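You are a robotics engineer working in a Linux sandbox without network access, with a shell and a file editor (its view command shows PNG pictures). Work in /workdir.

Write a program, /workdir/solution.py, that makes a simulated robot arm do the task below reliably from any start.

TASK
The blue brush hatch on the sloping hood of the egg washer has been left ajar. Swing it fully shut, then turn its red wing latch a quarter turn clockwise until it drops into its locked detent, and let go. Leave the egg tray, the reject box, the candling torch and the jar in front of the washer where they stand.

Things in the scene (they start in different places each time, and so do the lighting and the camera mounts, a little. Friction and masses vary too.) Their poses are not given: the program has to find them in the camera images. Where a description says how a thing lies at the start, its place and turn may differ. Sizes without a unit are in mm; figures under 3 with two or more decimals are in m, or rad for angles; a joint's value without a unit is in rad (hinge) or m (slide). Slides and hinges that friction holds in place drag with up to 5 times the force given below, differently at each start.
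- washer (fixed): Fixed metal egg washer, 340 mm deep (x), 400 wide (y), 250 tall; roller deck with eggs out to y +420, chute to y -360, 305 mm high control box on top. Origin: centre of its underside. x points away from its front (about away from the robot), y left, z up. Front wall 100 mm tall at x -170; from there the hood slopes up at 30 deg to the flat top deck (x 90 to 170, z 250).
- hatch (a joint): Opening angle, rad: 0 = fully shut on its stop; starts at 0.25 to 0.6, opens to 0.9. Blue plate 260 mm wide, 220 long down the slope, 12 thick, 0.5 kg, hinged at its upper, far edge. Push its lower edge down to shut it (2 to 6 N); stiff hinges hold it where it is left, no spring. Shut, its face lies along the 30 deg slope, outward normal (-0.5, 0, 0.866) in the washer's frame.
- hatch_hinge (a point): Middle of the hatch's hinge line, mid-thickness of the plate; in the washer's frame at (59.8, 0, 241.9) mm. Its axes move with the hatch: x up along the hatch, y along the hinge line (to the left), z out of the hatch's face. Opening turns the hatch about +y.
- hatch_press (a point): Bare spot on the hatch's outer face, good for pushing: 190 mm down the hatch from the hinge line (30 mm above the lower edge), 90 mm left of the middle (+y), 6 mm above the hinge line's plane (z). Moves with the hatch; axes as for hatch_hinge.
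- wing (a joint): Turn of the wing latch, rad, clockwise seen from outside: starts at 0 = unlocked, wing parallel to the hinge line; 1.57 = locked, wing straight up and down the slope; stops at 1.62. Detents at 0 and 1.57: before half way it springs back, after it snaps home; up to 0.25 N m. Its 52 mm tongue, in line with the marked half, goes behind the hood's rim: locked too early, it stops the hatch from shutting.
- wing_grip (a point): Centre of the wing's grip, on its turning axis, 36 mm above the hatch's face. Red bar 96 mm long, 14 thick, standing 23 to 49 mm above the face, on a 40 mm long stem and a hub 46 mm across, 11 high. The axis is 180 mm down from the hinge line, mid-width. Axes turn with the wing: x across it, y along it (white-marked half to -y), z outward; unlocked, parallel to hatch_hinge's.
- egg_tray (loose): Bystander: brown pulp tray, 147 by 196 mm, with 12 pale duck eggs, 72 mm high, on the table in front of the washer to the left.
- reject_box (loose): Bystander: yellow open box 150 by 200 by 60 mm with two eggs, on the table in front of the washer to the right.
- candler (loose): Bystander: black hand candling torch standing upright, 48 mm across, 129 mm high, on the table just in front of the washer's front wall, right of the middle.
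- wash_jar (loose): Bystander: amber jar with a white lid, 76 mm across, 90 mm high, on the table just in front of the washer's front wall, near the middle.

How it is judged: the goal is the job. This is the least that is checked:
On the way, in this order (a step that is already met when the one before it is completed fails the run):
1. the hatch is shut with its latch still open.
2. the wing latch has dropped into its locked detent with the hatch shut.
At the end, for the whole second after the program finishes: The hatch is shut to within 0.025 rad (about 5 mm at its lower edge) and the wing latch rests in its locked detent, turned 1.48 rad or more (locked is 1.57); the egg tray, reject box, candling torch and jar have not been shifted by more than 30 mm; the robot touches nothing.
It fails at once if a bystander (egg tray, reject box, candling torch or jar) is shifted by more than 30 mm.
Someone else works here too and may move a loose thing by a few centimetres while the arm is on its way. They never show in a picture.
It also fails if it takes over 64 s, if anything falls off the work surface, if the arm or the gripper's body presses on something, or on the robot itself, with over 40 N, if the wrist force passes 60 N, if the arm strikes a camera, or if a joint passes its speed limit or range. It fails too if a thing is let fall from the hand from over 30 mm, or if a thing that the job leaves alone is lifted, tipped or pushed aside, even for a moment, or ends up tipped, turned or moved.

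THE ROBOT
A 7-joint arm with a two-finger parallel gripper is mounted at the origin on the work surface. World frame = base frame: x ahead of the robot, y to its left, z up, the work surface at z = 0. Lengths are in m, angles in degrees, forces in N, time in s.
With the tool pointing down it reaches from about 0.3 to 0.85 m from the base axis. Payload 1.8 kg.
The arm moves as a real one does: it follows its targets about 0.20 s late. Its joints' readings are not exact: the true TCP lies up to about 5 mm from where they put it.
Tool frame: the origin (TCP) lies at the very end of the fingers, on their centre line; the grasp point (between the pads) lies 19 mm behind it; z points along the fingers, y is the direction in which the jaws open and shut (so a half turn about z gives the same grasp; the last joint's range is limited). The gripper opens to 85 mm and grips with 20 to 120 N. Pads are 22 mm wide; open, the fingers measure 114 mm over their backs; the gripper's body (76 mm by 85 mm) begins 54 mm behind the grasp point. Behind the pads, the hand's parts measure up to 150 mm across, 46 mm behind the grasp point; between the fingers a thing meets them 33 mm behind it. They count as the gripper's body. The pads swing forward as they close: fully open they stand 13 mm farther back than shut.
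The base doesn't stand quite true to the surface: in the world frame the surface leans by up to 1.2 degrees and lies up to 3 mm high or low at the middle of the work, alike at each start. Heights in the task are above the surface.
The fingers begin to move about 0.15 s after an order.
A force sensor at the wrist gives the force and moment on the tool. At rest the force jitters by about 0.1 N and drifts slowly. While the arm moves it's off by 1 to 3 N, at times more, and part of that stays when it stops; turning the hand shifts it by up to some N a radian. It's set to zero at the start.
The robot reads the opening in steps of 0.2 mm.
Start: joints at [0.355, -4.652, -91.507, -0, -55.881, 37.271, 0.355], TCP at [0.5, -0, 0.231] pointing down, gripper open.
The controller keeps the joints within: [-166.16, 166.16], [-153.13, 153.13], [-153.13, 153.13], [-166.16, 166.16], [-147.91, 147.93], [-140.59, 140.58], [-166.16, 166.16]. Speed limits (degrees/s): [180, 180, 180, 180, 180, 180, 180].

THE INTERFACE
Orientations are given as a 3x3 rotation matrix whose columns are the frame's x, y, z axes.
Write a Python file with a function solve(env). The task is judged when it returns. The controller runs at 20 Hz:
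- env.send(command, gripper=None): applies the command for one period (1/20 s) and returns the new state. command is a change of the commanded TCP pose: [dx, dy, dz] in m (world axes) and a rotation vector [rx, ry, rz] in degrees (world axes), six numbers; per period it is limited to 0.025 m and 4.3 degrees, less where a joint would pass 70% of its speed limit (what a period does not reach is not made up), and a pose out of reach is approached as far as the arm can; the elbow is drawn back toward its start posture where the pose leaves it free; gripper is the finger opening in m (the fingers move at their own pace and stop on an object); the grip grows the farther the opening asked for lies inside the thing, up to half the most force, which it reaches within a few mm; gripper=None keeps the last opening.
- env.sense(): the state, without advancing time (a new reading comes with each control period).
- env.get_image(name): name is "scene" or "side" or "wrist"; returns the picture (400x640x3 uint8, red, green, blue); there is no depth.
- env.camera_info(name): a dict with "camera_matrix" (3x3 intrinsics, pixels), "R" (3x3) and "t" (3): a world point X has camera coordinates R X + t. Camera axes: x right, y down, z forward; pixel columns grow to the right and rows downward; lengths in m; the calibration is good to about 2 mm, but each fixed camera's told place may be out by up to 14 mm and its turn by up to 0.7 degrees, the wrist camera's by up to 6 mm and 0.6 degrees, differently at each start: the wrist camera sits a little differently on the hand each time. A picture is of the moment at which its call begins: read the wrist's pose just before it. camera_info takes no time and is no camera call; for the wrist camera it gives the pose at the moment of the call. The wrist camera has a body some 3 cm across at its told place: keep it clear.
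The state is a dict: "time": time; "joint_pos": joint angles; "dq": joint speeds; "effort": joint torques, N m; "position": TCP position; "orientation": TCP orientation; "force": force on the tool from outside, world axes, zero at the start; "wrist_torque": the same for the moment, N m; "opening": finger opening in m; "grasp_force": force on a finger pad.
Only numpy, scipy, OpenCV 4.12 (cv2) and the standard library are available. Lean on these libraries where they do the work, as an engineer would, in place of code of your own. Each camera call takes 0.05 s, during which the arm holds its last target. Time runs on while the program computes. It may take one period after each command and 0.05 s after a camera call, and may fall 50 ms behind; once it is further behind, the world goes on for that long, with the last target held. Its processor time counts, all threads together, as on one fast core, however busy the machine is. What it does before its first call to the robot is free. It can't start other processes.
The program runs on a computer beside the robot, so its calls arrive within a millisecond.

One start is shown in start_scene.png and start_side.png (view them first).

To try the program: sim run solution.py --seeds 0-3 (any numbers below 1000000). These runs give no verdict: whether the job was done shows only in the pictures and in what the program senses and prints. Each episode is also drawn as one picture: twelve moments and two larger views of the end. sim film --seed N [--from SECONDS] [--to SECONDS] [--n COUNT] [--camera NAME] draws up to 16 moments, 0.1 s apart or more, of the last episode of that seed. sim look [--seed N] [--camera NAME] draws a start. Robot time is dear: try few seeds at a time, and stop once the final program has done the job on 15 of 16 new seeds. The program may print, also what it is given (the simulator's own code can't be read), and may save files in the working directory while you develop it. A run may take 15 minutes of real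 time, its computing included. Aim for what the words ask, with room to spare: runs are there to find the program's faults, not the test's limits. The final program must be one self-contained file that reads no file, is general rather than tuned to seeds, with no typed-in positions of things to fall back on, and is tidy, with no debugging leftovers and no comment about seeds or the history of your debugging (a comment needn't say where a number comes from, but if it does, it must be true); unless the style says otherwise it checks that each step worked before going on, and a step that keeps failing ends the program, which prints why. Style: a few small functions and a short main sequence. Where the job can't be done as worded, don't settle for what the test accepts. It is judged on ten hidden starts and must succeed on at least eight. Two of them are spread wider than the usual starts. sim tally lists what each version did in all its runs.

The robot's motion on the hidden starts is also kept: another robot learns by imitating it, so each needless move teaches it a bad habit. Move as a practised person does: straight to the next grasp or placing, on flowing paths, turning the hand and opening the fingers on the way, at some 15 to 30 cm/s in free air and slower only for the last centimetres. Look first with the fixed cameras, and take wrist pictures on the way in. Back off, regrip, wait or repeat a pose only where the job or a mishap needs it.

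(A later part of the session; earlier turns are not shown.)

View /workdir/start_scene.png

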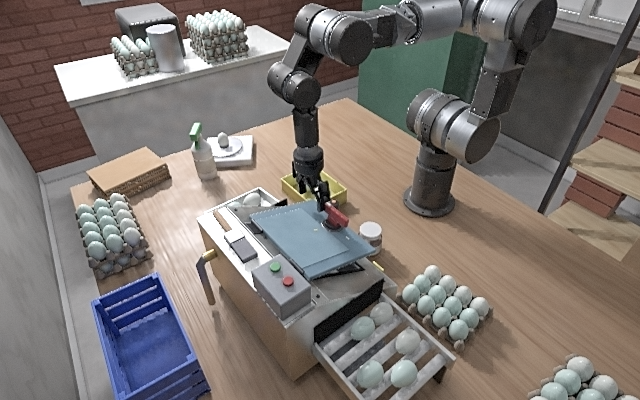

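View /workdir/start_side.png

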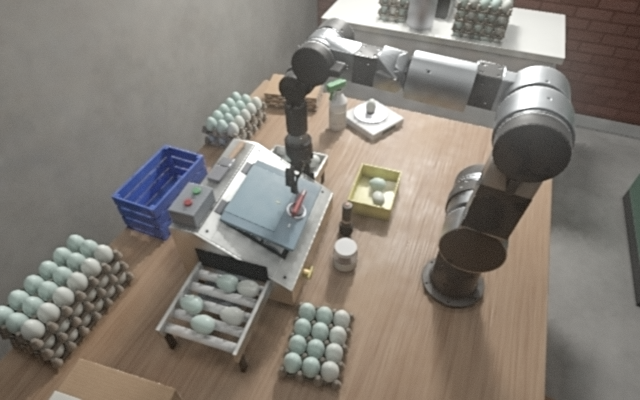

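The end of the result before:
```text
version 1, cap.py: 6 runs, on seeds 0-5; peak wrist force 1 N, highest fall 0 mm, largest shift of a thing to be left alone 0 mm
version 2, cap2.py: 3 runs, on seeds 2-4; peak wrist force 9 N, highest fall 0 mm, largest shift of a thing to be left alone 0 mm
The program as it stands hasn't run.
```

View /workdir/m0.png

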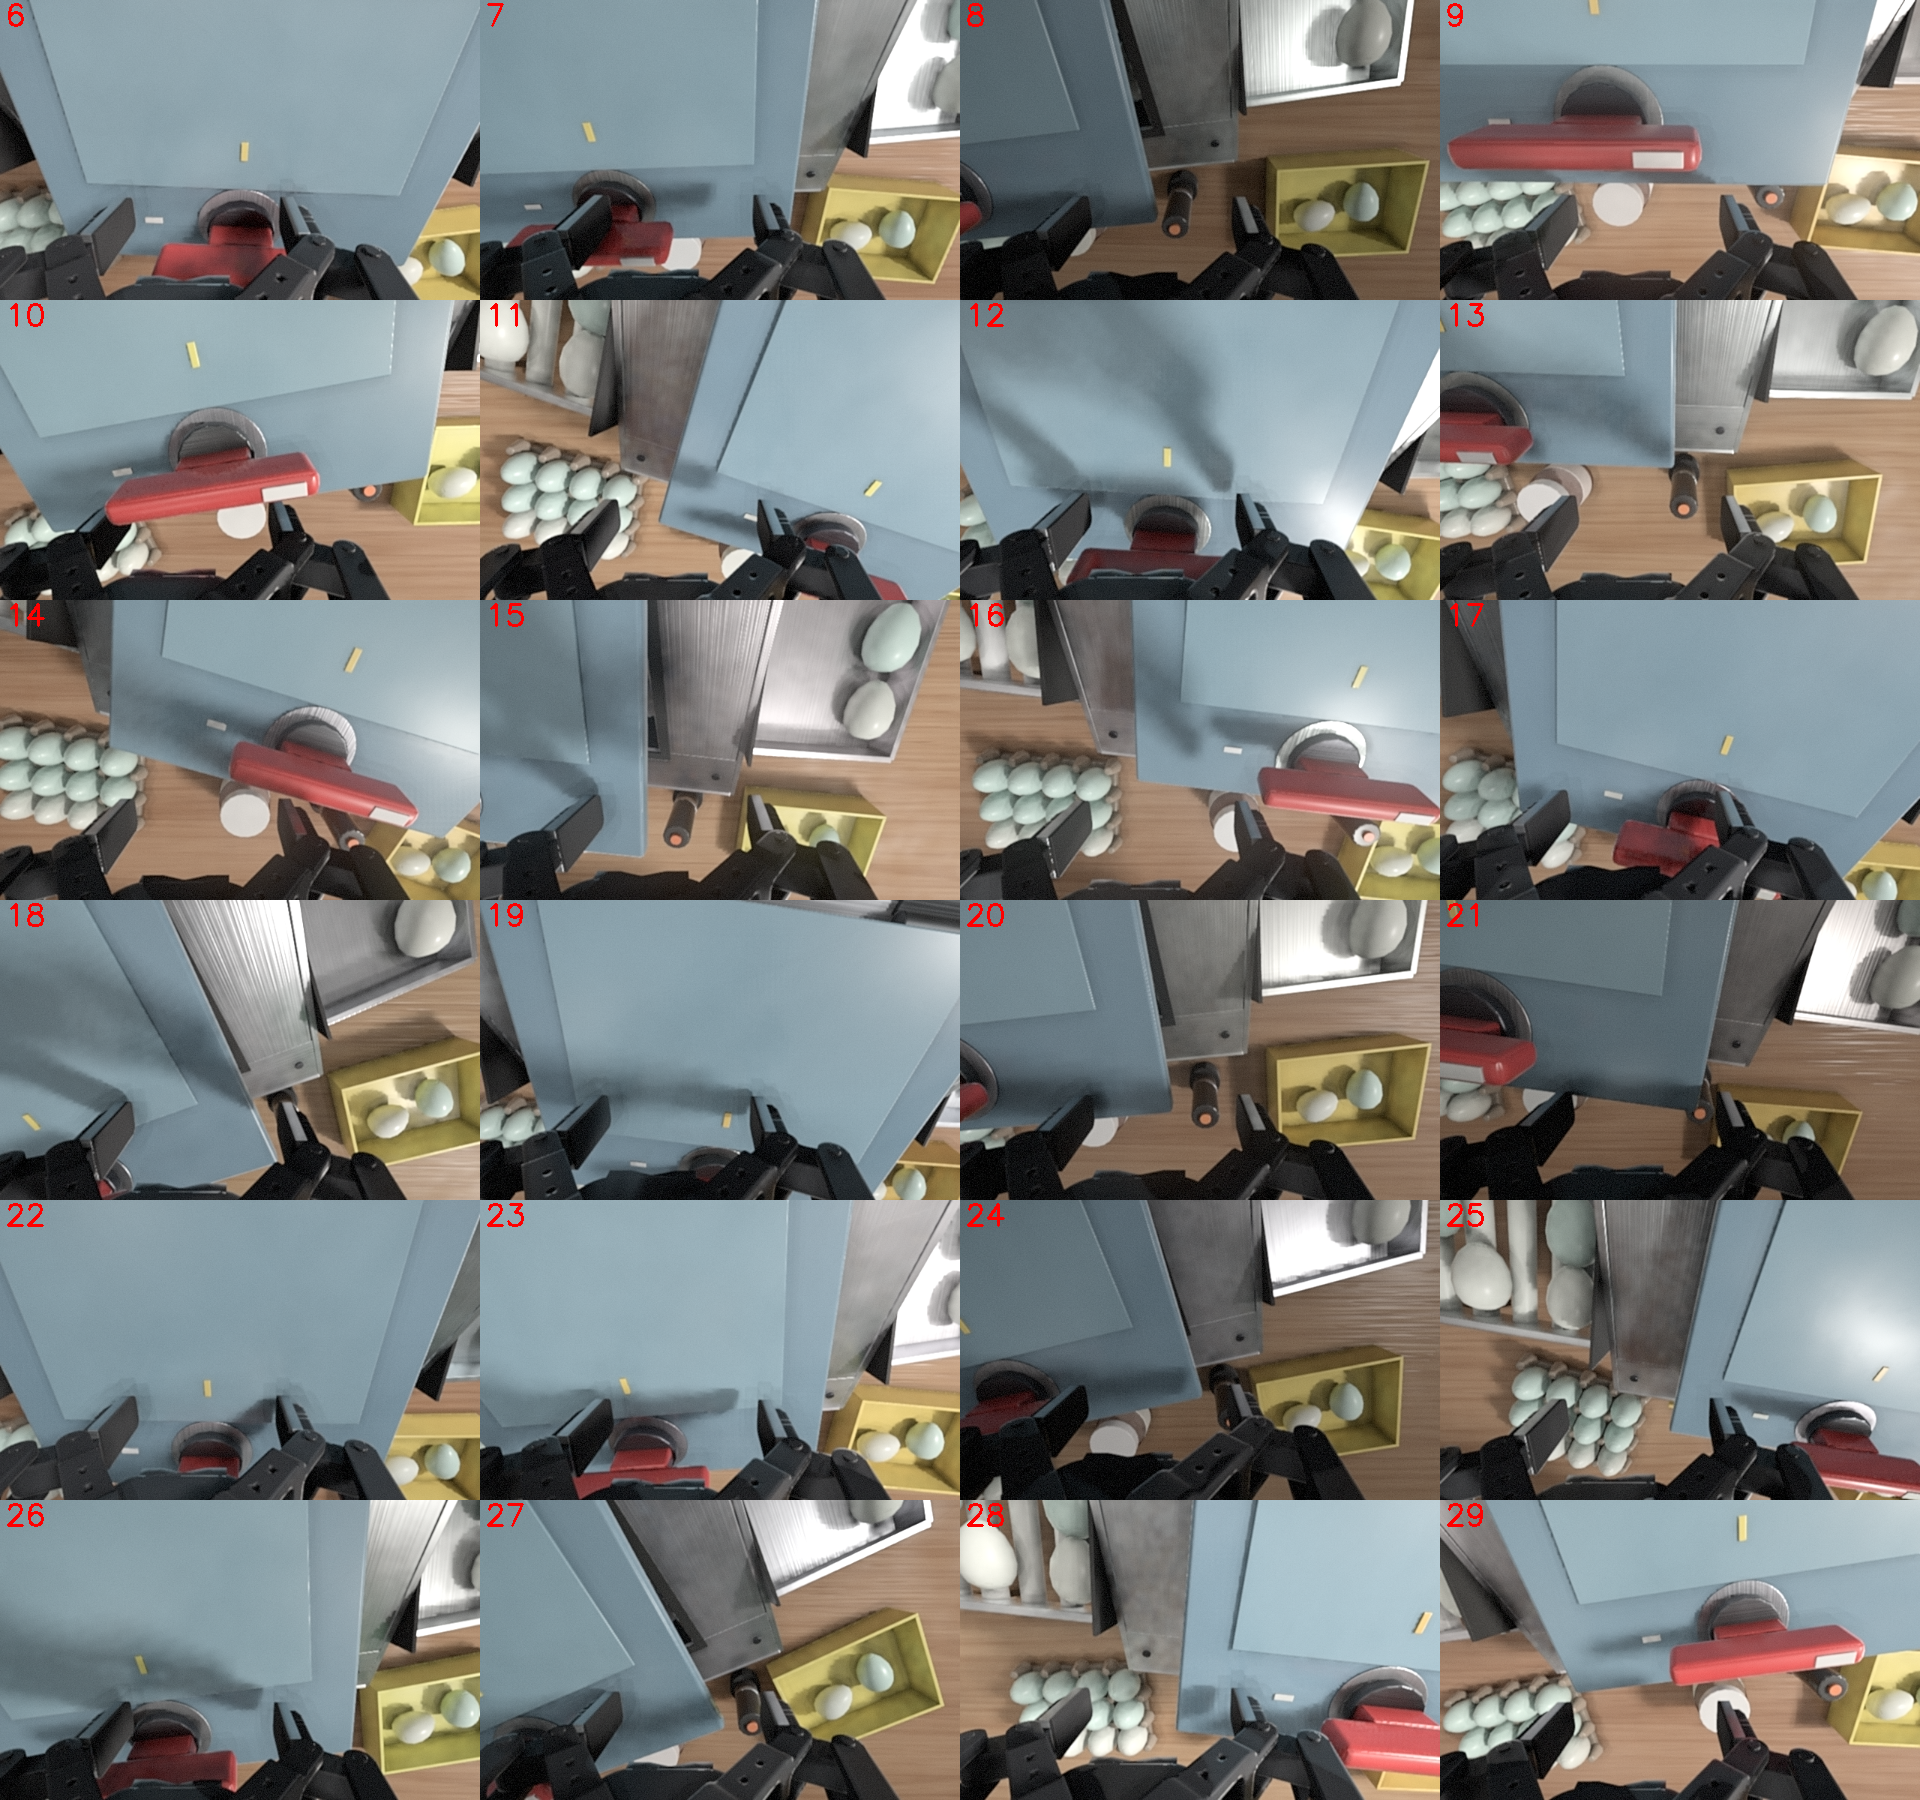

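```bash
cd /workdir; cat > solution.py <<'E'
"""Shut the egg washer's hatch by its wing latch and lock the latch, in one grasp.

The hatch is found by fitting a model of its plate and wing to their coloured
outlines, first in the fixed cameras and then in wrist pictures taken on the way in.
"""
import itertools
from collections import namedtuple

import cv2
import numpy as np
from scipy.optimize import least_squares
from scipy.spatial.transform import Rotation

# The washer (m, rad). Points are in the hinge's frame: x up the hatch, z out of its face.
SLOPE = np.radians(30)
HINGE_HEIGHT = 0.2419
PLATE_CENTRE = np.array([-0.110, 0, 0])
WING_CENTRE = np.array([-0.180, 0, 0.042])
WING_THICKNESS = 0.014
LOCKED = 1.57
CUBE = np.array(list(itertools.product((-0.5, 0.5), repeat=3)))
PLATE = CUBE * (0.220, 0.260, 0.012) + PLATE_CENTRE
BAR = CUBE * (WING_THICKNESS, 0.096, 0.026)
STEM = CUBE * (WING_THICKNESS, 0.040, 0.016) - (0, 0, 0.017)

# The robot (m, rad, s, N).
PERIOD = 0.05
START_POSITION = np.array([0.5, 0, 0.231])
START_ROTATION = Rotation.from_euler("x", np.pi)
TOOL_ON_WING = Rotation.from_matrix([[0, 1, 0], [1, 0, 0], [0, 0, -1]])
GRASP_DEPTH = 0.016     # fingertips beyond the wing's centre
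HOVER = 0.060           # lift from the grasp that clears the wing
JAWS_OPEN = 0.050
CAMERA_SIGMA = {"scene": 0.008, "side": 0.008, "wrist": 0.003}

Hatch = namedtuple("Hatch", "x y z yaw angle turn")     # hinge pose, opening, wing's turn
View = namedtuple("View", "camera K R t blue red")


class StepFailed(Exception):
    pass


def frames(hatch):
    """Origin and rotation, in the world, of the hinge and of the wing."""
    hinge = np.array(hatch[:3])
    plate = Rotation.from_euler("ZY", [hatch.yaw, hatch.angle - SLOPE])
    wing = plate * Rotation.from_rotvec([0, 0, -hatch.turn])
    return hinge, plate, hinge + plate.apply(WING_CENTRE), wing


def tool_pose(hatch, lift=0.0):
    """The TCP pose that holds the wing, drawn back along its axis by lift."""
    _, _, centre, wing = frames(hatch)
    return centre + wing.apply([0, 0, lift - GRASP_DEPTH]), wing * TOOL_ON_WING


# ---------------------------------------------------------------- seeing

def outline(mask, convex):
    """Edge pixels of the largest blob. Dents in a convex thing are occlusion or glare."""
    mask = cv2.morphologyEx(mask.astype(np.uint8), cv2.MORPH_OPEN, np.ones((3, 3)))
    blobs, _ = cv2.findContours(mask, cv2.RETR_EXTERNAL, cv2.CHAIN_APPROX_NONE)
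    if not blobs:
        return np.empty((0, 2))
    points = max(blobs, key=cv2.contourArea)[:, 0].astype(float)
    keep = np.all((points > 1) & (points < np.array(mask.shape[::-1]) - 2), axis=1)
    if convex:
        keep &= hull_distance(points, points) > -3
    return points[keep][::keep.sum() // 100 + 1]


def hull_distance(points, corners):
    """Signed distance of pixels from the convex hull of corners, negative inside."""
    hull = corners[cv2.convexHull(corners.astype(np.float32), returnPoints=False)[:, 0]]
    edges = np.roll(hull, -1, axis=0) - hull
    normals = edges[:, ::-1] * (1, -1) / np.linalg.norm(edges, axis=1, keepdims=True)
    return (points @ normals.T - (hull * normals).sum(axis=1)).max(axis=1)


def look(env, camera):
    """Take a picture and outline the plate and, from the wrist, the wing."""
    info = env.camera_info(camera)
    image = cv2.GaussianBlur(env.get_image(camera), (3, 3), 0)
    hue, sat, val = cv2.split(cv2.cvtColor(image, cv2.COLOR_RGB2HSV))
    blue = (hue >= 92) & (hue <= 110) & (sat > 18) & (sat < 100) & (val > 50)
    red = ((hue >= 160) | (hue <= 3)) & (sat > 60) & (val > 30) & (camera == "wrist")
    calibration = (np.array(info[key]) for key in ("camera_matrix", "R", "t"))
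    return View(camera, *calibration, outline(blue, True), outline(red, False))


def misfit(hatch, views, shifts):
    """Pixel distances from each view's plate outline, then wing outline, to the model."""
    hinge, plate, centre, wing = frames(hatch)
    boxes = np.array([plate.apply(PLATE) + hinge, wing.apply(BAR) + centre, wing.apply(STEM) + centre])
    shift = dict(zip(CAMERA_SIGMA, shifts.reshape(3, 3)))
    errors = []
    for view in views:
        rays = (boxes @ view.R.T + view.t + shift[view.camera]) @ view.K.T
        face, bar, stem = rays[..., :2] / rays[..., 2:]
        errors.append(hull_distance(view.blue, face))
        errors.append(np.minimum(hull_distance(view.red, bar), hull_distance(view.red, stem)))
    return errors


def fit(guess, views, tolerances=(8, 2)):
    """Fit the hatch and a shift of each camera; also tell if the last view shows the wing."""
    sigma = np.repeat(list(CAMERA_SIGMA.values()), 3)

    def residuals(p, tolerance):
        hatch = Hatch(*p[:6])
        errors = np.concatenate(misfit(hatch, views, p[6:])) / tolerance
        cauchy = np.sign(errors) * np.sqrt(np.log1p(errors ** 2))
        return np.r_[0.4 * cauchy, p[6:] / sigma, (hatch.z - HINGE_HEIGHT) / 0.004, hatch.turn - guess.turn]

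    p = np.r_[guess, np.zeros(9)]
    scale = [0.01] * 3 + [0.1] * 3 + [0.01] * 9
    for tolerance in tolerances:
        p = least_squares(residuals, p, x_scale=scale, ftol=1e-3, max_nfev=20, args=(tolerance,)).x
    hatch = Hatch(*p[:6])
    wing_errors = misfit(hatch, views, p[6:])[-1]
    return hatch, len(wing_errors) > 30 and np.median(np.abs(wing_errors)) < 4


def locate(views):
    """First estimate from the fixed cameras, starting at the middle of the blue plate."""
    view = max(views, key=lambda v: len(v.blue))
    if len(view.blue) < 30:
        raise StepFailed("neither fixed camera shows the blue hatch")
    eye = -view.R.T @ view.t
    ray = view.R.T @ np.linalg.solve(view.K, [*view.blue.mean(axis=0), 1])
    hinge = eye + ray * (HINGE_HEIGHT - eye[2]) / ray[2] - PLATE_CENTRE
    return fit(Hatch(*hinge, yaw=0, angle=0.4, turn=0), views, (4, 1.5))[0]


# ---------------------------------------------------------------- moving

class Arm:
    """Turns absolute targets into the controller's increments."""

    def __init__(self, env):
        self.env = env
        self.state = env.sense()
        self.position, self.rotation = START_POSITION, START_ROTATION
        self.tare = np.zeros(3)
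        self.give = np.zeros(3)

    def go(self, position, rotation, jaws=None):
        move = limit(position - self.position, 0.02)
        spin = limit((rotation * self.rotation.inv()).as_rotvec(degrees=True), 4.2)
        self.state = self.env.send(np.r_[move, spin], jaws)
        self.position = self.position + move
        self.rotation = Rotation.from_rotvec(spin, degrees=True) * self.rotation

    def hold(self, hatch, jaws=None):
        """Take the wing to a hatch state, yielding to side loads; return the push (N)."""
        force = self.rotation.inv().apply(self.state["force"] - self.tare)
        side = force * (1, 1, 0)
        self.give += self.rotation.apply(limit(3e-5 * (side - limit(side, 3.0)), 0.001))
        position, rotation = tool_pose(hatch)
        self.go(position + self.give, rotation, jaws)
        return -self.rotation.inv().apply(self.state["force"] - self.tare)[2]


def limit(vector, length):
    return vector * length / max(length, np.linalg.norm(vector))


def ease(share):
    share = np.clip(share, 0, 1)
    return share * share * (3 - 2 * share)


def reach(arm, hatch, views):
    """Rise, turn over the wing and sink round it in one sweep, refining the aim on the way."""
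    start, start_rotation = arm.position, arm.rotation
    rise, sink = 14, 18
    turn = max(16, int(np.degrees((tool_pose(hatch)[1] * start_rotation.inv()).magnitude()) / 2.8))
    turn_from = 9
    sink_from = turn_from + turn - 7
    aim, seen = np.array(hatch), False
    for k in range(1, sink_from + sink + 1):
        if k in (rise + 3, sink_from - 2):
            views = views + [look(arm.env, "wrist")]
            hatch, seen = fit(hatch, views)
        if k == sink_from and not seen:
            raise StepFailed("the wrist camera does not show the wing")
        aim += 0.25 * (hatch - aim)
        hover, rotation = tool_pose(Hatch(*aim), HOVER)
        up, over, down = ease([k / rise, (k - turn_from) / turn, (k - sink_from) / sink])
        position = start + (hover - start) * (over, over, up) + rotation.apply([0, 0, HOVER * down])
        arm.go(position, (rotation * start_rotation.inv()) ** over * start_rotation,
               JAWS_OPEN if k >= sink_from - 2 else None)
    return hatch


def grip(arm, hatch):
    """Close on the wing. The force is zeroed here: the hand may start leaning on the hatch."""
    for k in range(40):
        if k < 5:
            arm.tare = arm.state["force"]
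        arm.hold(hatch, jaws=0.0)
        if arm.state["grasp_force"] > 20 and abs(arm.state["opening"] - WING_THICKNESS) < 0.004:
            return
    raise StepFailed("the fingers did not close on the wing")


def shut(arm, hatch):
    for k in range(120):
        speed = min(0.08 * (k + 1), np.clip(5 * (hatch.angle - 0.03), 0.06, 0.5))
        hatch = hatch._replace(angle=hatch.angle - speed * PERIOD)
        push = arm.hold(hatch)
        if push > 30 or hatch.angle < -0.1:
            return hatch._replace(angle=hatch.angle + 0.015)


def lock(arm, hatch):
    for share in ease(np.arange(1, 40) / 34):
        arm.hold(hatch._replace(turn=LOCKED * share))
    return hatch._replace(turn=LOCKED)


def let_go(arm, hatch):
    for k in range(26):
        position, rotation = tool_pose(hatch, HOVER * ease((k - 7) / 12))
        arm.go(position + arm.give, rotation, JAWS_OPEN)


def solve(env):
    arm = Arm(env)
    views = [look(env, "scene"), look(env, "side")]
    hatch = reach(arm, locate(views), views)
    grip(arm, hatch)
    hatch = lock(arm, shut(arm, hatch))
    let_go(arm, hatch)
    fit(hatch, [look(env, "wrist")])
E
cat > hook.py <<'E'

import pickle as _pk, sys as _sys
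np.set_printoptions(suppress=True,linewidth=200,precision=4)
_L={'rows':[],'ims':[],'fits':[]}
_go,_fit,_solve=Arm.go,fit,solve
def _g(self,p,r,jaws=None):
    _go(self,p,r,jaws); s=self.state; f=_sys._getframe(1)
    if f.f_code.co_name=='hold': h=f.f_locals['hatch']; f=f.f_back
    else: h=f.f_locals.get('hatch')
    _L['rows'].append(dict(ph=f.f_code.co_name,s=s,p=self.position.copy(),R=self.rotation.as_matrix(),tare=np.array(self.tare),give=self.give.copy(),h=tuple(h) if h is not None else (0,)*6))
Arm.go=_g
def fit(*a,**k):
    r=_fit(*a,**k); print('fit',np.array(r[0]),r[1],'wing',frames(r[0])[2]); _L['fits'].append(tuple(r[0])); return r
class _E:
    def __init__(s,e): s.e=e
    def __getattr__(s,n): return getattr(s.e,n)
    def get_image(s,n):
        i=s.e.camera_info(n); im=s.e.get_image(n); _L['ims'].append((n,i,im)); return im
def solve(env):
    try: _solve(_E(env))
    finally:
        f='data/r_%d.pkl'%_L['ims'][0][2].sum(); print('LOG',f); _pk.dump(_L,open(f,'wb'))
E
cat > run.sh <<'E'
cat solution.py hook.py $2 > dbg.py; sim run dbg.py --seeds $1 | tee out.txt
awk '/^seed [0-9]+:/{s=$2+0} /LOG/{system("mv "$2" data/r"s".pkl")}' out.txt
E
cat > show.py <<'E'
import pickle,sys,numpy as np
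from scipy.spatial.transform import Rotation as Ro
np.set_printoptions(suppress=True,linewidth=200,precision=1,floatmode='fixed',sign=' ')
L=pickle.load(open(f'data/r{sys.argv[1]}.pkl','rb'))
for r in L['rows'][int(sys.argv[2])::int(sys.argv[3])]:
    s=r['s'];R=r['R']
    print(f"{s['time']:.2f} {r['ph']:6} a{r['h'][4]:.3f} t{r['h'][5]:.2f} err",R.T@(s['position']-r['p'])*1e3,'rot',Ro.from_matrix(R.T@s['orientation']).as_rotvec(degrees=True),'F',R.T@(s['force']-r['tare']),f"Mz {(R.T@s['wrist_torque'])[2]:.2f} z {s['position'][2]*1e3:.1f} o {s['opening']*1e3:.1f} g {s['grasp_force']:.0f} give",r['give']*1e3)
E
sh run.sh 2-3; python3 show.py 2 40 1
```

```text
seed 2: ran (9.75 s)
  peaks (forces smoothed over 0.04 s; joint_speed as a share of its limit): {'wrist_N': 45.27, 'joint_speed': 0.45}
  printed:
    fit [ 0.68   -0.0129  0.2418 -0.0634  0.3722 -0.    ] False wing [ 0.4961 -0.0013  0.2561]
    fit [ 0.6654 -0.0335  0.2379 -0.0962  0.3795  0.0311] True wing [ 0.4821 -0.0158  0.2536]
    fit [ 0.6663 -0.0329  0.2386 -0.0939  0.3734  0.0302] True wing [ 0.4829 -0.0156  0.2532]
    fit [ 0.6664 -0.0362  0.2379 -0.0981 -0.005   1.5622] True wing [ 0.4906 -0.0189  0.1834]
    LOG data/r_90794284.pkl
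seed 3: ran (9.9 s)
  peaks (forces smoothed over 0.04 s; joint_speed as a share of its limit): {'wrist_N': 36.54, 'joint_speed': 0.43}
  printed:
    fit [ 0.7207  0.0509  0.2425  0.0002  0.2478 -0.    ] False wing [0.536  0.0509 0.2339]
    fit [ 0.7155  0.0506  0.239  -0.0157  0.2751 -0.0612] True wing [0.5307 0.0535 0.2355]
    fit [ 0.7142  0.0524  0.2408 -0.0113  0.2634 -0.0553] True wing [0.5294 0.0545 0.2351]
    fit [ 0.7154  0.0524  0.2393 -0.0038  0.0012  1.5778] True wing [0.5385 0.0531 0.1859]
    LOG data/r_91412827.pkl
seed 2 drawn, picture: /workdir/pics/film_11_2.png
seed 3 drawn, picture: /workdir/pics/film_11_3.png
2 run
2.25 reach  a0.373 t0.03 err [ -0.2  -5.2 -20.9] rot [ 1.1 -0.4  2.3] F [-0.3 -8.8 -4.3] Mz 0.33 z 287.0 o 50.0 g 0 give [ 0.0  0.0  0.0]
2.30 reach  a0.373 t0.03 err [ -0.4  -6.1 -21.6] rot [ 1.1 -0.4  1.6] F [ 0.0 -8.1 -4.0] Mz 0.34 z 282.6 o 50.0 g 0 give [ 0.0  0.0  0.0]
2.35 reach  a0.373 t0.03 err [ -0.5  -6.1 -22.0] rot [ 1.0 -0.3  1.1] F [ 0.5 -8.0 -3.7] Mz 0.34 z 278.2 o 50.0 g 0 give [ 0.0  0.0  0.0]
2.40 reach  a0.373 t0.03 err [ -0.6  -6.1 -22.5] rot [ 1.0 -0.3  0.7] F [ 0.2 -8.7 -4.0] Mz 0.35 z 274.1 o 50.0 g 0 give [ 0.0  0.0  0.0]
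2.45 reach  a0.373 t0.03 err [ -0.5  -5.8 -23.0] rot [ 0.8 -0.3  0.5] F [ 0.1 -8.4 -3.8] Mz 0.33 z 270.4 o 50.0 g 0 give [ 0.0  0.0  0.0]
2.50 reach  a0.373 t0.03 err [ -0.5  -5.5 -22.9] rot [ 0.7 -0.2  0.4] F [-0.0 -8.4 -3.9] Mz 0.33 z 266.7 o 50.0 g 0 give [ 0.0  0.0  0.0]
2.55 reach  a0.373 t0.03 err [ -0.5  -5.3 -21.8] rot [ 0.7 -0.2  0.3] F [-0.1 -8.4 -4.2] Mz 0.34 z 262.5 o 50.0 g 0 give [ 0.0  0.0  0.0]
2.60 reach  a0.373 t0.03 err [ -0.5  -5.5 -19.8] rot [ 0.7 -0.2  0.2] F [-0.1 -8.0 -4.0] Mz 0.34 z 258.1 o 50.0 g 0 give [ 0.0  0.0  0.0]
2.65 reach  a0.373 t0.03 err [ -0.5  -5.7 -17.2] rot [ 0.7 -0.2  0.2] F [ 0.3 -8.2 -3.4] Mz 0.34 z 254.1 o 50.0 g 0 give [ 0.0  0.0  0.0]
2.70 reach  a0.373 t0.03 err [ -0.5  -5.8 -14.3] rot [ 0.7 -0.2  0.2] F [-0.2 -8.4 -3.9] Mz 0.34 z 250.7 o 50.0 g 0 give [ 0.0  0.0  0.0]
2.75 grip   a0.373 t0.03 err [ -0.5  -5.8 -11.5] rot [ 0.7 -0.2  0.2] F [ 0.8  0.3  0.7] Mz 0.34 z 247.9 o 50.0 g 0 give [ 0.0  0.0  0.0]
2.80 grip   a0.373 t0.03 err [-0.5 -5.9 -9.4] rot [ 0.8 -0.2  0.2] F [-0.4 -0.4 -0.1] Mz 0.33 z 245.8 o 50.0 g 0 give [ 0.0  0.0  0.0]
2.85 grip   a0.373 t0.03 err [-0.5 -5.9 -8.1] rot [ 0.8 -0.2  0.1] F [ 0.1 -0.0 -0.2] Mz 0.34 z 244.5 o 50.0 g 0 give [ 0.0  0.0  0.0]
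2.90 grip   a0.373 t0.03 err [-0.5 -5.7 -7.4] rot [ 0.7 -0.2  0.1] F [-0.1 -0.0  0.1] Mz 0.34 z 243.8 o 44.1 g 0 give [ 0.0  0.0  0.0]
2.95 grip   a0.373 t0.03 err [-0.5 -5.6 -7.0] rot [ 0.7 -0.2  0.1] F [-0.3  0.2 -0.4] Mz 0.34 z 243.5 o 36.9 g 0 give [ 0.0  0.0  0.0]
3.00 grip   a0.373 t0.03 err [-0.5 -5.5 -6.7] rot [ 0.7 -0.2  0.1] F [-0.1  0.5 -0.4] Mz 0.33 z 243.2 o 29.1 g 0 give [-0.0 -0.0 -0.0]
3.05 grip   a0.373 t0.03 err [-0.4 -3.3 -6.7] rot [ 0.4 -0.2  0.1] F [-1.4  4.9  0.7] Mz 0.32 z 243.6 o 21.7 g 2 give [-0.0 -0.0 -0.0]
3.10 grip   a0.373 t0.03 err [-0.4  0.4 -7.0] rot [-0.2 -0.2  0.1] F [-1.5 10.3  4.2] Mz 0.24 z 244.3 o 14.2 g 7 give [ 0.1 -0.0  0.0]
3.15 grip   a0.373 t0.03 err [-0.3 -0.1 -6.8] rot [-0.1 -0.2  0.0] F [-1.4  7.3  1.4] Mz 0.19 z 244.1 o 12.9 g 65 give [ 0.3 -0.1  0.0]
3.20 shut   a0.369 t0.03 err [-0.3 -0.3 -6.7] rot [ 0.1 -0.2  0.0] F [-1.7  5.8 -0.3] Mz 0.18 z 243.3 o 12.9 g 65 give [ 0.4 -0.1  0.1]
3.25 shut   a0.361 t0.03 err [-0.4 -0.3 -7.0] rot [ 0.6 -0.2  0.0] F [-2.0  4.4 -2.1] Mz 0.19 z 242.1 o 12.9 g 66 give [ 0.5 -0.2  0.1]
3.30 shut   a0.349 t0.03 err [-0.4 -0.1 -8.0] rot [ 1.3 -0.2  0.0] F [-1.9  3.2 -4.2] Mz 0.18 z 241.0 o 12.9 g 66 give [ 0.5 -0.2  0.1]
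3.35 shut   a0.333 t0.03 err [-0.4  0.1 -9.2] rot [ 2.1 -0.2  0.0] F [-2.2  2.0 -7.6] Mz 0.16 z 239.2 o 12.9 g 66 give [ 0.5 -0.2  0.1]
3.40 shut   a0.313 t0.03 err [ -0.5   0.3 -10.2] rot [ 3.0 -0.2  0.0] F [-1.9  0.8 -8.8] Mz 0.12 z 236.6 o 12.9 g 67 give [ 0.5 -0.2  0.1]
3.45 shut   a0.289 t0.03 err [ -0.5   0.8 -12.6] rot [ 3.9 -0.2  0.0] F [ -1.9  -0.2 -10.1] Mz 0.10 z 234.6 o 12.9 g 67 give [ 0.5 -0.2  0.1]
3.50 shut   a0.264 t0.03 err [ -0.5   1.4 -14.9] rot [ 4.6 -0.2  0.0] F [ -2.3   0.2 -10.4] Mz 0.06 z 232.5 o 12.9 g 67 give [ 0.5 -0.2  0.1]
3.55 shut   a0.239 t0.03 err [ -0.5   1.7 -16.4] rot [ 5.1 -0.1  0.1] F [ -1.6   0.6 -10.1] Mz 0.06 z 229.4 o 12.9 g 67 give [ 0.5 -0.2  0.1]
3.60 shut   a0.214 t0.03 err [ -0.6   2.0 -17.4] rot [ 5.4 -0.1  0.2] F [ -1.2   0.2 -10.4] Mz 0.05 z 225.8 o 12.9 g 67 give [ 0.5 -0.2  0.1]
3.65 shut   a0.189 t0.03 err [ -0.7   2.1 -18.1] rot [ 5.6 -0.1  0.2] F [-1.2  0.4 -9.6] Mz 0.04 z 222.0 o 12.9 g 67 give [ 0.5 -0.2  0.1]
3.70 shut   a0.164 t0.03 err [ -0.7   2.3 -18.5] rot [ 5.7 -0.1  0.2] F [-1.0  0.7 -9.8] Mz 0.03 z 217.9 o 12.9 g 67 give [ 0.5 -0.2  0.1]
3.75 shut   a0.139 t0.03 err [ -0.8   2.3 -18.8] rot [ 5.8 -0.1  0.3] F [ -0.4   0.5 -10.1] Mz 0.03 z 213.6 o 12.9 g 67 give [ 0.5 -0.2  0.1]
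3.80 shut   a0.114 t0.03 err [ -0.8   2.4 -19.0] rot [ 5.8 -0.1  0.3] F [ -0.1   1.1 -10.1] Mz 0.02 z 209.3 o 12.9 g 67 give [ 0.5 -0.2  0.1]
3.85 shut   a0.093 t0.03 err [ -0.9   2.3 -18.4] rot [ 5.6 -0.1  0.3] F [ -0.6   0.9 -10.4] Mz 0.02 z 204.9 o 12.9 g 67 give [ 0.5 -0.2  0.1]
3.90 shut   a0.077 t0.03 err [ -1.0   1.9 -16.9] rot [ 5.1 -0.1  0.3] F [-0.5  0.9 -9.8] Mz 0.01 z 200.5 o 12.9 g 67 give [ 0.5 -0.2  0.1]
3.95 shut   a0.066 t0.03 err [ -1.1   1.4 -14.9] rot [ 4.5 -0.1  0.3] F [-0.7  1.6 -9.4] Mz 0.01 z 196.4 o 12.9 g 68 give [ 0.5 -0.2  0.1]
4.00 shut   a0.057 t0.03 err [ -1.1   1.0 -12.7] rot [ 3.8 -0.1  0.3] F [-0.4  1.6 -8.9] Mz -0.00 z 192.7 o 12.9 g 68 give [ 0.5 -0.2  0.1]
4.05 shut   a0.050 t0.03 err [ -1.2   0.6 -10.8] rot [ 3.2 -0.1  0.3] F [-1.6  2.1 -8.3] Mz -0.00 z 189.6 o 12.9 g 67 give [ 0.5 -0.2  0.1]
4.10 shut   a0.045 t0.03 err [-1.2  0.2 -9.0] rot [ 2.6 -0.1  0.3] F [-1.6  1.6 -8.7] Mz 0.01 z 187.0 o 12.9 g 67 give [ 0.5 -0.2  0.1]
4.15 shut   a0.041 t0.03 err [-1.2 -0.1 -7.6] rot [ 2.1 -0.1  0.3] F [-1.3  1.1 -9.2] Mz 0.01 z 184.9 o 12.9 g 67 give [ 0.5 -0.2  0.1]
4.20 shut   a0.038 t0.03 err [-1.3 -0.3 -6.4] rot [ 1.7 -0.1  0.3] F [-1.2  1.2 -9.3] Mz 0.03 z 183.2 o 12.9 g 67 give [ 0.5 -0.2  0.1]
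4.25 shut   a0.035 t0.03 err [-1.3 -0.4 -5.6] rot [ 1.5 -0.1  0.3] F [-1.3  1.4 -8.9] Mz 0.02 z 181.9 o 12.9 g 67 give [ 0.5 -0.2  0.1]
4.30 shut   a0.032 t0.03 err [-1.3 -0.5 -5.0] rot [ 1.3 -0.1  0.3] F [-1.4  1.5 -8.9] Mz 0.00 z 180.9 o 12.9 g 67 give [ 0.5 -0.2  0.1]
4.35 shut   a0.029 t0.03 err [-1.3 -0.5 -4.7] rot [ 1.2 -0.1  0.3] F [-1.3  1.1 -9.1] Mz 0.02 z 180.1 o 12.9 g 67 give [ 0.5 -0.2  0.1]
4.40 shut   a0.026 t0.03 err [-1.3 -0.6 -4.5] rot [ 1.1 -0.1  0.3] F [-1.2  1.1 -9.2] Mz 0.01 z 179.3 o 12.9 g 67 give [ 0.5 -0.2  0.1]
4.45 shut   a0.023 t0.03 err [-1.3 -0.6 -4.4] rot [ 1.1 -0.1  0.3] F [-1.0  1.2 -9.5] Mz 0.00 z 178.7 o 12.9 g 67 give [ 0.5 -0.2  0.1]
4.50 shut   a0.020 t0.03 err [-1.4 -0.6 -4.3] rot [ 1.1 -0.1  0.3] F [-0.7  0.9 -9.9] Mz 0.01 z 178.1 o 12.9 g 68 give [ 0.5 -0.2  0.1]
4.55 shut   a0.017 t0.03 err [-1.4 -0.6 -4.2] rot [ 1.1 -0.1  0.3] F [-1.2  1.0 -9.5] Mz 0.01 z 177.5 o 12.9 g 68 give [ 0.5 -0.2  0.1]
4.60 shut   a0.014 t0.03 err [-1.4 -0.6 -4.2] rot [ 1.1 -0.1  0.3] F [-1.3  1.1 -9.7] Mz 0.01 z 177.0 o 12.9 g 68 give [ 0.5 -0.2  0.1]
4.65 shut   a0.011 t0.03 err [-1.4 -0.6 -4.1] rot [ 1.1 -0.1  0.3] F [-1.5  1.2 -9.5] Mz 0.01 z 176.4 o 12.9 g 68 give [ 0.5 -0.2  0.1]
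4.70 shut   a0.008 t0.03 err [-1.4 -0.6 -4.1] rot [ 1.1 -0.1  0.3] F [-1.5  1.0 -9.9] Mz 0.01 z 175.9 o 12.9 g 68 give [ 0.5 -0.2  0.1]
4.75 shut   a0.005 t0.03 err [-1.4 -0.6 -4.1] rot [ 1.0 -0.1  0.3] F [-1.2  0.9 -9.6] Mz 0.01 z 175.4 o 12.9 g 68 give [ 0.5 -0.2  0.1]
4.80 shut   a0.002 t0.03 err [-1.4 -0.6 -4.1] rot [ 1.0 -0.1  0.3] F [-1.2  1.0 -9.5] Mz 0.02 z 174.9 o 12.9 g 68 give [ 0.5 -0.2  0.1]
4.85 shut   a-0.001 t0.03 err [-1.4 -0.6 -4.1] rot [ 1.0 -0.1  0.3] F [-1.1  0.9 -9.3] Mz 0.00 z 174.3 o 12.9 g 67 give [ 0.5 -0.2  0.1]
4.90 shut   a-0.004 t0.03 err [-1.4 -0.6 -4.2] rot [ 1.1 -0.1  0.3] F [ -1.4   0.8 -18.0] Mz 0.03 z 173.9 o 12.9 g 69 give [ 0.5 -0.2  0.1]
4.95 shut   a-0.007 t0.03 err [-1.4 -0.5 -4.7] rot [ 1.1 -0.1  0.3] F [ -1.1   0.0 -18.4] Mz 0.02 z 173.9 o 12.9 g 68 give [ 0.5 -0.2  0.1]
5.00 shut   a-0.010 t0.03 err [-1.4 -0.4 -5.2] rot [ 1.1 -0.1  0.3] F [ -0.9  -0.5 -20.9] Mz 0.02 z 173.9 o 12.9 g 69 give [ 0.5 -0.2  0.1]
5.05 shut   a-0.013 t0.03 err [-1.4 -0.3 -5.7] rot [ 1.1 -0.1  0.3] F [ -0.9  -0.9 -25.8] Mz 0.03 z 173.8 o 12.9 g 69 give [ 0.5 -0.2  0.1]
5.10 shut   a-0.016 t0.03 err [-1.4 -0.1 -6.2] rot [ 1.2 -0.1  0.3] F [ -1.0  -1.0 -29.7] Mz 0.02 z 173.8 o 12.9 g 70 give [ 0.5 -0.2  0.1]
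5.15 shut   a-0.019 t0.03 err [-1.4 -0.1 -6.7] rot [ 1.2 -0.1  0.3] F [ -1.0  -1.6 -34.4] Mz 0.03 z 173.8 o 12.9 g 70 give [ 0.5 -0.2  0.1]
5.20 lock   a-0.004 t0.00 err [-1.4 -0.6 -4.0] rot [ 0.2 -0.1  1.8] F [ -0.5  -2.6 -38.4] Mz 0.04 z 173.7 o 12.9 g 71 give [ 0.5 -0.2  0.1]
5.25 lock   a-0.004 t0.02 err [-1.4 -0.5 -4.0] rot [ 0.1 -0.1  1.1] F [ -1.1  -2.2 -38.0] Mz 0.11 z 173.7 o 12.9 g 71 give [ 0.5 -0.2  0.1]
5.30 lock   a-0.004 t0.03 err [-1.4 -0.5 -4.0] rot [ 0.2 -0.1 -0.2] F [ -0.4  -2.9 -38.4] Mz 0.15 z 173.7 o 12.9 g 71 give [ 0.5 -0.2  0.1]
5.35 lock   a-0.004 t0.06 err [-1.4 -0.5 -4.0] rot [ 0.1 -0.1 -1.7] F [ -1.0  -2.4 -38.4] Mz 0.14 z 173.7 o 12.9 g 71 give [ 0.5 -0.2  0.1]
5.40 lock   a-0.004 t0.09 err [-1.4 -0.4 -4.0] rot [ 0.1 -0.1 -3.4] F [ -0.7  -2.5 -38.6] Mz 0.05 z 173.7 o 12.9 g 71 give [ 0.5 -0.2  0.1]
5.45 lock   a-0.004 t0.13 err [-1.4 -0.4 -4.0] rot [ 0.2 -0.1 -4.9] F [ -1.0  -1.8 -37.4] Mz 0.01 z 173.7 o 12.9 g 71 give [ 0.5 -0.2  0.1]
5.50 lock   a-0.004 t0.17 err [-1.4 -0.4 -4.0] rot [ 0.2 -0.1 -6.2] F [ -1.2  -2.0 -35.7] Mz -0.01 z 173.7 o 12.9 g 70 give [ 0.5 -0.2  0.1]
5.55 lock   a-0.004 t0.22 err [-1.5 -0.3 -4.0] rot [ 0.2 -0.1 -7.5] F [ -1.0  -1.6 -34.4] Mz -0.00 z 173.7 o 12.9 g 70 give [ 0.5 -0.2  0.1]
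5.60 lock   a-0.004 t0.27 err [-1.5 -0.3 -4.0] rot [ 0.2 -0.1 -8.7] F [ -0.4  -1.3 -33.9] Mz -0.01 z 173.7 o 12.9 g 70 give [ 0.5 -0.2  0.1]
5.65 lock   a-0.004 t0.33 err [-1.5 -0.3 -4.0] rot [ 0.2 -0.1 -9.8] F [ -0.6  -1.4 -33.2] Mz -0.02 z 173.7 o 12.9 g 70 give [ 0.5 -0.2  0.1]
5.70 lock   a-0.004 t0.39 err [-1.6 -0.2 -4.0] rot [  0.2  -0.1 -10.7] F [ -0.6  -0.5 -33.4] Mz 0.00 z 173.6 o 12.9 g 70 give [ 0.5 -0.2  0.1]
5.75 lock   a-0.004 t0.45 err [-1.6 -0.2 -4.0] rot [  0.2  -0.1 -11.6] F [ -1.0  -0.7 -33.3] Mz -0.00 z 173.6 o 12.9 g 70 give [ 0.5 -0.2  0.1]
5.80 lock   a-0.004 t0.51 err [-1.7 -0.2 -4.0] rot [  0.2  -0.2 -12.3] F [ -0.9  -1.1 -33.4] Mz -0.01 z 173.6 o 12.9 g 70 give [ 0.5 -0.2  0.1]
5.85 lock   a-0.004 t0.58 err [-1.7 -0.2 -4.0] rot [  0.2  -0.2 -13.0] F [ -1.5  -1.3 -34.0] Mz 0.01 z 173.5 o 12.9 g 70 give [ 0.5 -0.2  0.1]
5.90 lock   a-0.004 t0.65 err [-1.7 -0.1 -4.0] rot [  0.2  -0.2 -13.5] F [ -1.2  -1.3 -34.1] Mz 0.02 z 173.5 o 12.9 g 70 give [ 0.5 -0.2  0.1]
5.95 lock   a-0.004 t0.72 err [-1.8 -0.1 -4.0] rot [  0.2  -0.2 -14.0] F [ -1.5  -2.2 -34.0] Mz 0.03 z 173.4 o 12.9 g 70 give [ 0.5 -0.2  0.1]
6.00 lock   a-0.004 t0.79 err [-1.8 -0.0 -4.0] rot [  0.2  -0.3 -14.3] F [ -1.5  -2.1 -34.3] Mz 0.04 z 173.4 o 12.9 g 70 give [ 0.5 -0.2  0.1]
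6.05 lock   a-0.004 t0.85 err [-1.9 -0.0 -4.0] rot [  0.2  -0.3 -14.5] F [ -1.6  -2.8 -35.7] Mz 0.04 z 173.3 o 12.9 g 70 give [ 0.5 -0.2  0.1]
6.10 lock   a-0.004 t0.92 err [-1.9  0.0 -4.0] rot [  0.2  -0.3 -14.6] F [ -1.8  -3.0 -34.8] Mz 0.06 z 173.3 o 12.9 g 70 give [ 0.5 -0.2  0.1]
6.15 lock   a-0.004 t0.99 err [-1.9  0.1 -4.0] rot [  0.2  -0.4 -14.6] F [ -1.6  -3.7 -35.1] Mz 0.10 z 173.2 o 12.9 g 70 give [ 0.5 -0.2  0.1]
6.20 lock   a-0.004 t1.06 err [-1.9  0.1 -4.0] rot [  0.2  -0.4 -14.5] F [ -1.5  -3.6 -35.2] Mz 0.12 z 173.2 o 12.9 g 70 give [ 0.5 -0.2  0.1]
6.25 lock   a-0.004 t1.12 err [-1.9  0.2 -3.9] rot [  0.2  -0.4 -14.3] F [ -2.3  -3.3 -35.5] Mz 0.14 z 173.1 o 12.9 g 70 give [ 0.5 -0.2  0.1]
6.30 lock   a-0.004 t1.18 err [-2.0  0.2 -4.0] rot [  0.2  -0.4 -14.0] F [ -2.0  -3.8 -34.7] Mz 0.16 z 173.1 o 12.9 g 70 give [ 0.5 -0.1  0.0]
6.35 lock   a-0.004 t1.24 err [-2.0  0.3 -3.9] rot [  0.2  -0.5 -13.6] F [ -2.4  -5.6 -34.9] Mz 0.16 z 173.0 o 12.9 g 70 give [ 0.4 -0.1  0.0]
6.40 lock   a-0.004 t1.30 err [-1.9  0.4 -3.9] rot [  0.2  -0.5 -13.1] F [ -3.3  -4.7 -35.5] Mz 0.18 z 173.0 o 12.9 g 70 give [ 0.4 -0.0 -0.0]
6.45 lock   a-0.004 t1.35 err [-1.9  0.4 -3.9] rot [  0.2  -0.5 -12.5] F [ -2.6  -5.1 -35.3] Mz 0.21 z 173.0 o 12.9 g 70 give [ 0.3  0.0 -0.0]
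6.50 lock   a-0.004 t1.40 err [-1.9  0.5 -3.9] rot [  0.1  -0.5 -11.8] F [ -3.3  -5.1 -33.4] Mz 0.23 z 172.9 o 12.9 g 70 give [ 0.3  0.1 -0.1]
6.55 lock   a-0.004 t1.44 err [-1.8  0.6 -3.9] rot [  0.1  -0.5 -10.9] F [ -3.2  -5.8 -34.3] Mz 0.23 z 172.9 o 12.9 g 70 give [ 0.3  0.2 -0.1]
6.60 lock   a-0.004 t1.48 err [-1.7  0.7 -3.9] rot [  0.1  -0.6 -10.0] F [ -4.4  -5.3 -34.9] Mz 0.26 z 172.9 o 12.9 g 70 give [ 0.2  0.3 -0.1]
6.65 lock   a-0.004 t1.51 err [-1.7  0.7 -3.9] rot [ 0.1 -0.6 -9.0] F [ -4.6  -5.2 -33.3] Mz 0.27 z 172.9 o 12.9 g 70 give [ 0.1  0.3 -0.2]
6.70 lock   a-0.004 t1.54 err [-1.6  0.8 -3.9] rot [ 0.1 -0.6 -7.8] F [ -4.1  -5.4 -33.8] Mz 0.27 z 172.9 o 12.9 g 70 give [ 0.1  0.4 -0.2]
6.75 lock   a-0.004 t1.55 err [-1.5  0.8 -3.9] rot [ 0.1 -0.6 -6.6] F [ -3.8  -5.1 -34.2] Mz 0.28 z 172.9 o 12.9 g 70 give [ 0.0  0.5 -0.3]
6.80 lock   a-0.004 t1.57 err [-1.4  0.9 -3.9] rot [ 0.0 -0.6 -5.2] F [ -3.8  -4.7 -33.8] Mz 0.26 z 172.9 o 12.9 g 70 give [-0.0  0.6 -0.3]
6.85 lock   a-0.004 t1.57 err [-1.4  0.9 -3.9] rot [ 0.0 -0.6 -3.8] F [ -3.8  -3.9 -34.3] Mz 0.30 z 172.9 o 12.9 g 70 give [-0.1  0.7 -0.3]
6.90 lock   a-0.004 t1.57 err [-1.3  0.9 -3.9] rot [ 0.0 -0.6 -2.5] F [ -4.3  -3.5 -34.3] Mz 0.30 z 172.9 o 12.9 g 70 give [-0.1  0.7 -0.3]
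6.95 lock   a-0.004 t1.57 err [-1.3  0.9 -3.9] rot [ 0.0 -0.6 -1.5] F [ -4.2  -3.2 -33.8] Mz 0.30 z 172.9 o 12.9 g 70 give [-0.1  0.8 -0.4]
7.00 lock   a-0.004 t1.57 err [-1.2  0.9 -3.9] rot [ 0.0 -0.6 -0.8] F [ -3.8  -2.7 -34.4] Mz 0.28 z 172.8 o 12.9 g 70 give [-0.2  0.8 -0.4]
7.05 lock   a-0.004 t1.57 err [-1.2  0.9 -3.9] rot [ 0.0 -0.6 -0.4] F [ -4.0  -2.2 -34.1] Mz 0.25 z 172.8 o 12.9 g 70 give [-0.2  0.9 -0.4]
7.10 lock   a-0.004 t1.57 err [-1.2  0.9 -3.9] rot [ 0.0 -0.6 -0.1] F [ -4.1  -2.0 -32.7] Mz 0.20 z 172.9 o 12.9 g 70 give [-0.3  0.9 -0.4]
7.15 let_go a-0.004 t1.57 err [-1.2  0.9 -3.9] rot [ 0.0 -0.6  0.0] F [ -3.7  -1.8 -31.8] Mz 0.16 z 172.9 o 12.9 g 70 give [-0.3  0.9 -0.4]
7.20 let_go a-0.004 t1.57 err [-1.2  0.9 -3.9] rot [-0.0 -0.6  0.1] F [ -3.7  -1.2 -31.5] Mz 0.14 z 172.9 o 12.9 g 70 give [-0.3  0.9 -0.4]
7.25 let_go a-0.004 t1.57 err [-1.2  0.9 -3.9] rot [-0.0 -0.6  0.2] F [ -4.1  -1.3 -31.4] Mz 0.11 z 172.9 o 12.9 g 70 give [-0.3  0.9 -0.4]
7.30 let_go a-0.004 t1.57 err [-1.8  0.8 -1.9] rot [ 0.0 -0.5  0.3] F [ 5.5  0.5  0.4] Mz 0.25 z 170.8 o 18.9 g 0 give [-0.3  0.9 -0.4]
7.35 let_go a-0.004 t1.57 err [-7.1  1.6 -0.4] rot [-0.1 -1.1  0.3] F [-3.5  1.6 -0.1] Mz 0.24 z 166.9 o 26.1 g 0 give [-0.3  0.9 -0.4]
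7.40 let_go a-0.004 t1.57 err [-5.3  0.9 -0.5] rot [-0.0 -0.9  0.3] F [ 1.2 -0.1 -0.3] Mz 0.26 z 167.8 o 33.6 g 0 give [-0.3  0.9 -0.4]
7.45 let_go a-0.004 t1.57 err [-4.6  1.4 -1.0] rot [-0.0 -0.8  0.4] F [ 1.1  1.6 -1.2] Mz 0.25 z 168.7 o 41.1 g 0 give [-0.3  0.9 -0.4]
7.50 let_go a-0.004 t1.57 err [-5.5  1.0 -0.5] rot [-0.0 -0.9  0.4] F [ 1.0  0.3 -0.2] Mz 0.25 z 167.7 o 48.6 g 0 give [-0.3  0.9 -0.4]
7.55 let_go a-0.004 t1.57 err [-6.4  1.4  0.9] rot [-0.1 -1.0  0.4] F [-0.3  1.3 -0.3] Mz 0.24 z 167.1 o 50.0 g 0 give [-0.3  0.9 -0.4]
7.60 let_go a-0.004 t1.57 err [-5.0  1.1  3.7] rot [-0.0 -0.8  0.4] F [ 1.5  0.7 -0.7] Mz 0.25 z 168.2 o 50.0 g 0 give [-0.3  0.9 -0.4]
7.65 let_go a-0.004 t1.57 err [-4.9  1.2  8.5] rot [-0.0 -0.8  0.4] F [ 0.9  1.0 -0.6] Mz 0.25 z 168.3 o 50.0 g 0 give [-0.3  0.9 -0.4]
7.70 let_go a-0.004 t1.57 err [-5.7  1.3 14.5] rot [-0.0 -0.9  0.4] F [ 0.5  0.7  0.8] Mz 0.25 z 168.1 o 50.0 g 0 give [-0.3  0.9 -0.4]
7.75 let_go a-0.004 t1.57 err [-5.9  1.2 19.4] rot [-0.0 -0.8  0.4] F [ 0.2  0.7  0.7] Mz 0.25 z 169.8 o 50.0 g 0 give [-0.3  0.9 -0.4]
7.80 let_go a-0.004 t1.57 err [-5.8  1.2 23.4] rot [-0.0 -0.8  0.4] F [ 1.1  0.9 -0.5] Mz 0.25 z 172.8 o 50.0 g 0 give [-0.3  0.9 -0.4]
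7.85 let_go a-0.004 t1.57 err [-7.5  1.2 26.9] rot [-0.0 -1.0  0.4] F [ 0.3  1.3 -0.1] Mz 0.26 z 175.4 o 50.0 g 0 give [-0.3  0.9 -0.4]
7.90 let_go a-0.004 t1.57 err [-9.5  1.3 29.0] rot [-0.0 -1.2  0.4] F [-0.9  1.5 -0.1] Mz 0.24 z 178.6 o 50.0 g 0 give [-0.3  0.9 -0.4]
7.95 let_go a-0.004 t1.57 err [-9.5  1.2 28.9] rot [-0.0 -1.2  0.4] F [-0.2  1.1 -0.3] Mz 0.25 z 184.1 o 50.0 g 0 give [-0.3  0.9 -0.4]
8.00 let_go a-0.004 t1.57 err [-8.3  1.0 26.9] rot [-0.0 -1.0  0.4] F [ 1.1  0.8 -0.8] Mz 0.25 z 190.6 o 50.0 g 0 give [-0.3  0.9 -0.4]
8.05 let_go a-0.004 t1.57 err [-7.4  0.7 23.4] rot [ 0.0 -0.9  0.4] F [ 1.0  0.4 -1.1] Mz 0.25 z 197.0 o 50.0 g 0 give [-0.3  0.9 -0.4]
8.10 let_go a-0.004 t1.57 err [-7.0  0.5 18.4] rot [ 0.0 -0.9  0.4] F [ 1.7  1.0 -1.4] Mz 0.25 z 202.5 o 50.0 g 0 give [-0.3  0.9 -0.4]
8.15 let_go a-0.004 t1.57 err [-6.6  0.4 13.2] rot [ 0.1 -0.8  0.4] F [ 1.0  1.1 -1.0] Mz 0.24 z 207.2 o 50.0 g 0 give [-0.3  0.9 -0.4]
8.20 let_go a-0.004 t1.57 err [-6.3  0.5  9.3] rot [ 0.1 -0.8  0.4] F [ 1.0  0.9 -1.1] Mz 0.25 z 210.8 o 50.0 g 0 give [-0.3  0.9 -0.4]
8.25 let_go a-0.004 t1.57 err [-6.2  0.5  6.7] rot [ 0.1 -0.8  0.4] F [ 0.7  0.6 -0.9] Mz 0.25 z 213.1 o 50.0 g 0 give [-0.3  0.9 -0.4]
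8.30 let_go a-0.004 t1.57 err [-6.5  0.5  5.2] rot [ 0.1 -0.8  0.4] F [ 0.6  0.5 -0.7] Mz 0.26 z 214.2 o 50.0 g 0 give [-0.3  0.9 -0.4]
8.35 let_go a-0.004 t1.57 err [-6.9  0.5  4.3] rot [ 0.0 -0.9  0.4] F [ 0.8  0.7 -0.5] Mz 0.25 z 214.7 o 50.0 g 0 give [-0.3  0.9 -0.4]
8.40 let_go a-0.004 t1.57 err [-7.2  0.5  3.9] rot [ 0.0 -0.9  0.4] F [ 0.8  0.7 -0.3] Mz 0.25 z 215.0 o 50.0 g 0 give [-0.3  0.9 -0.4]
```

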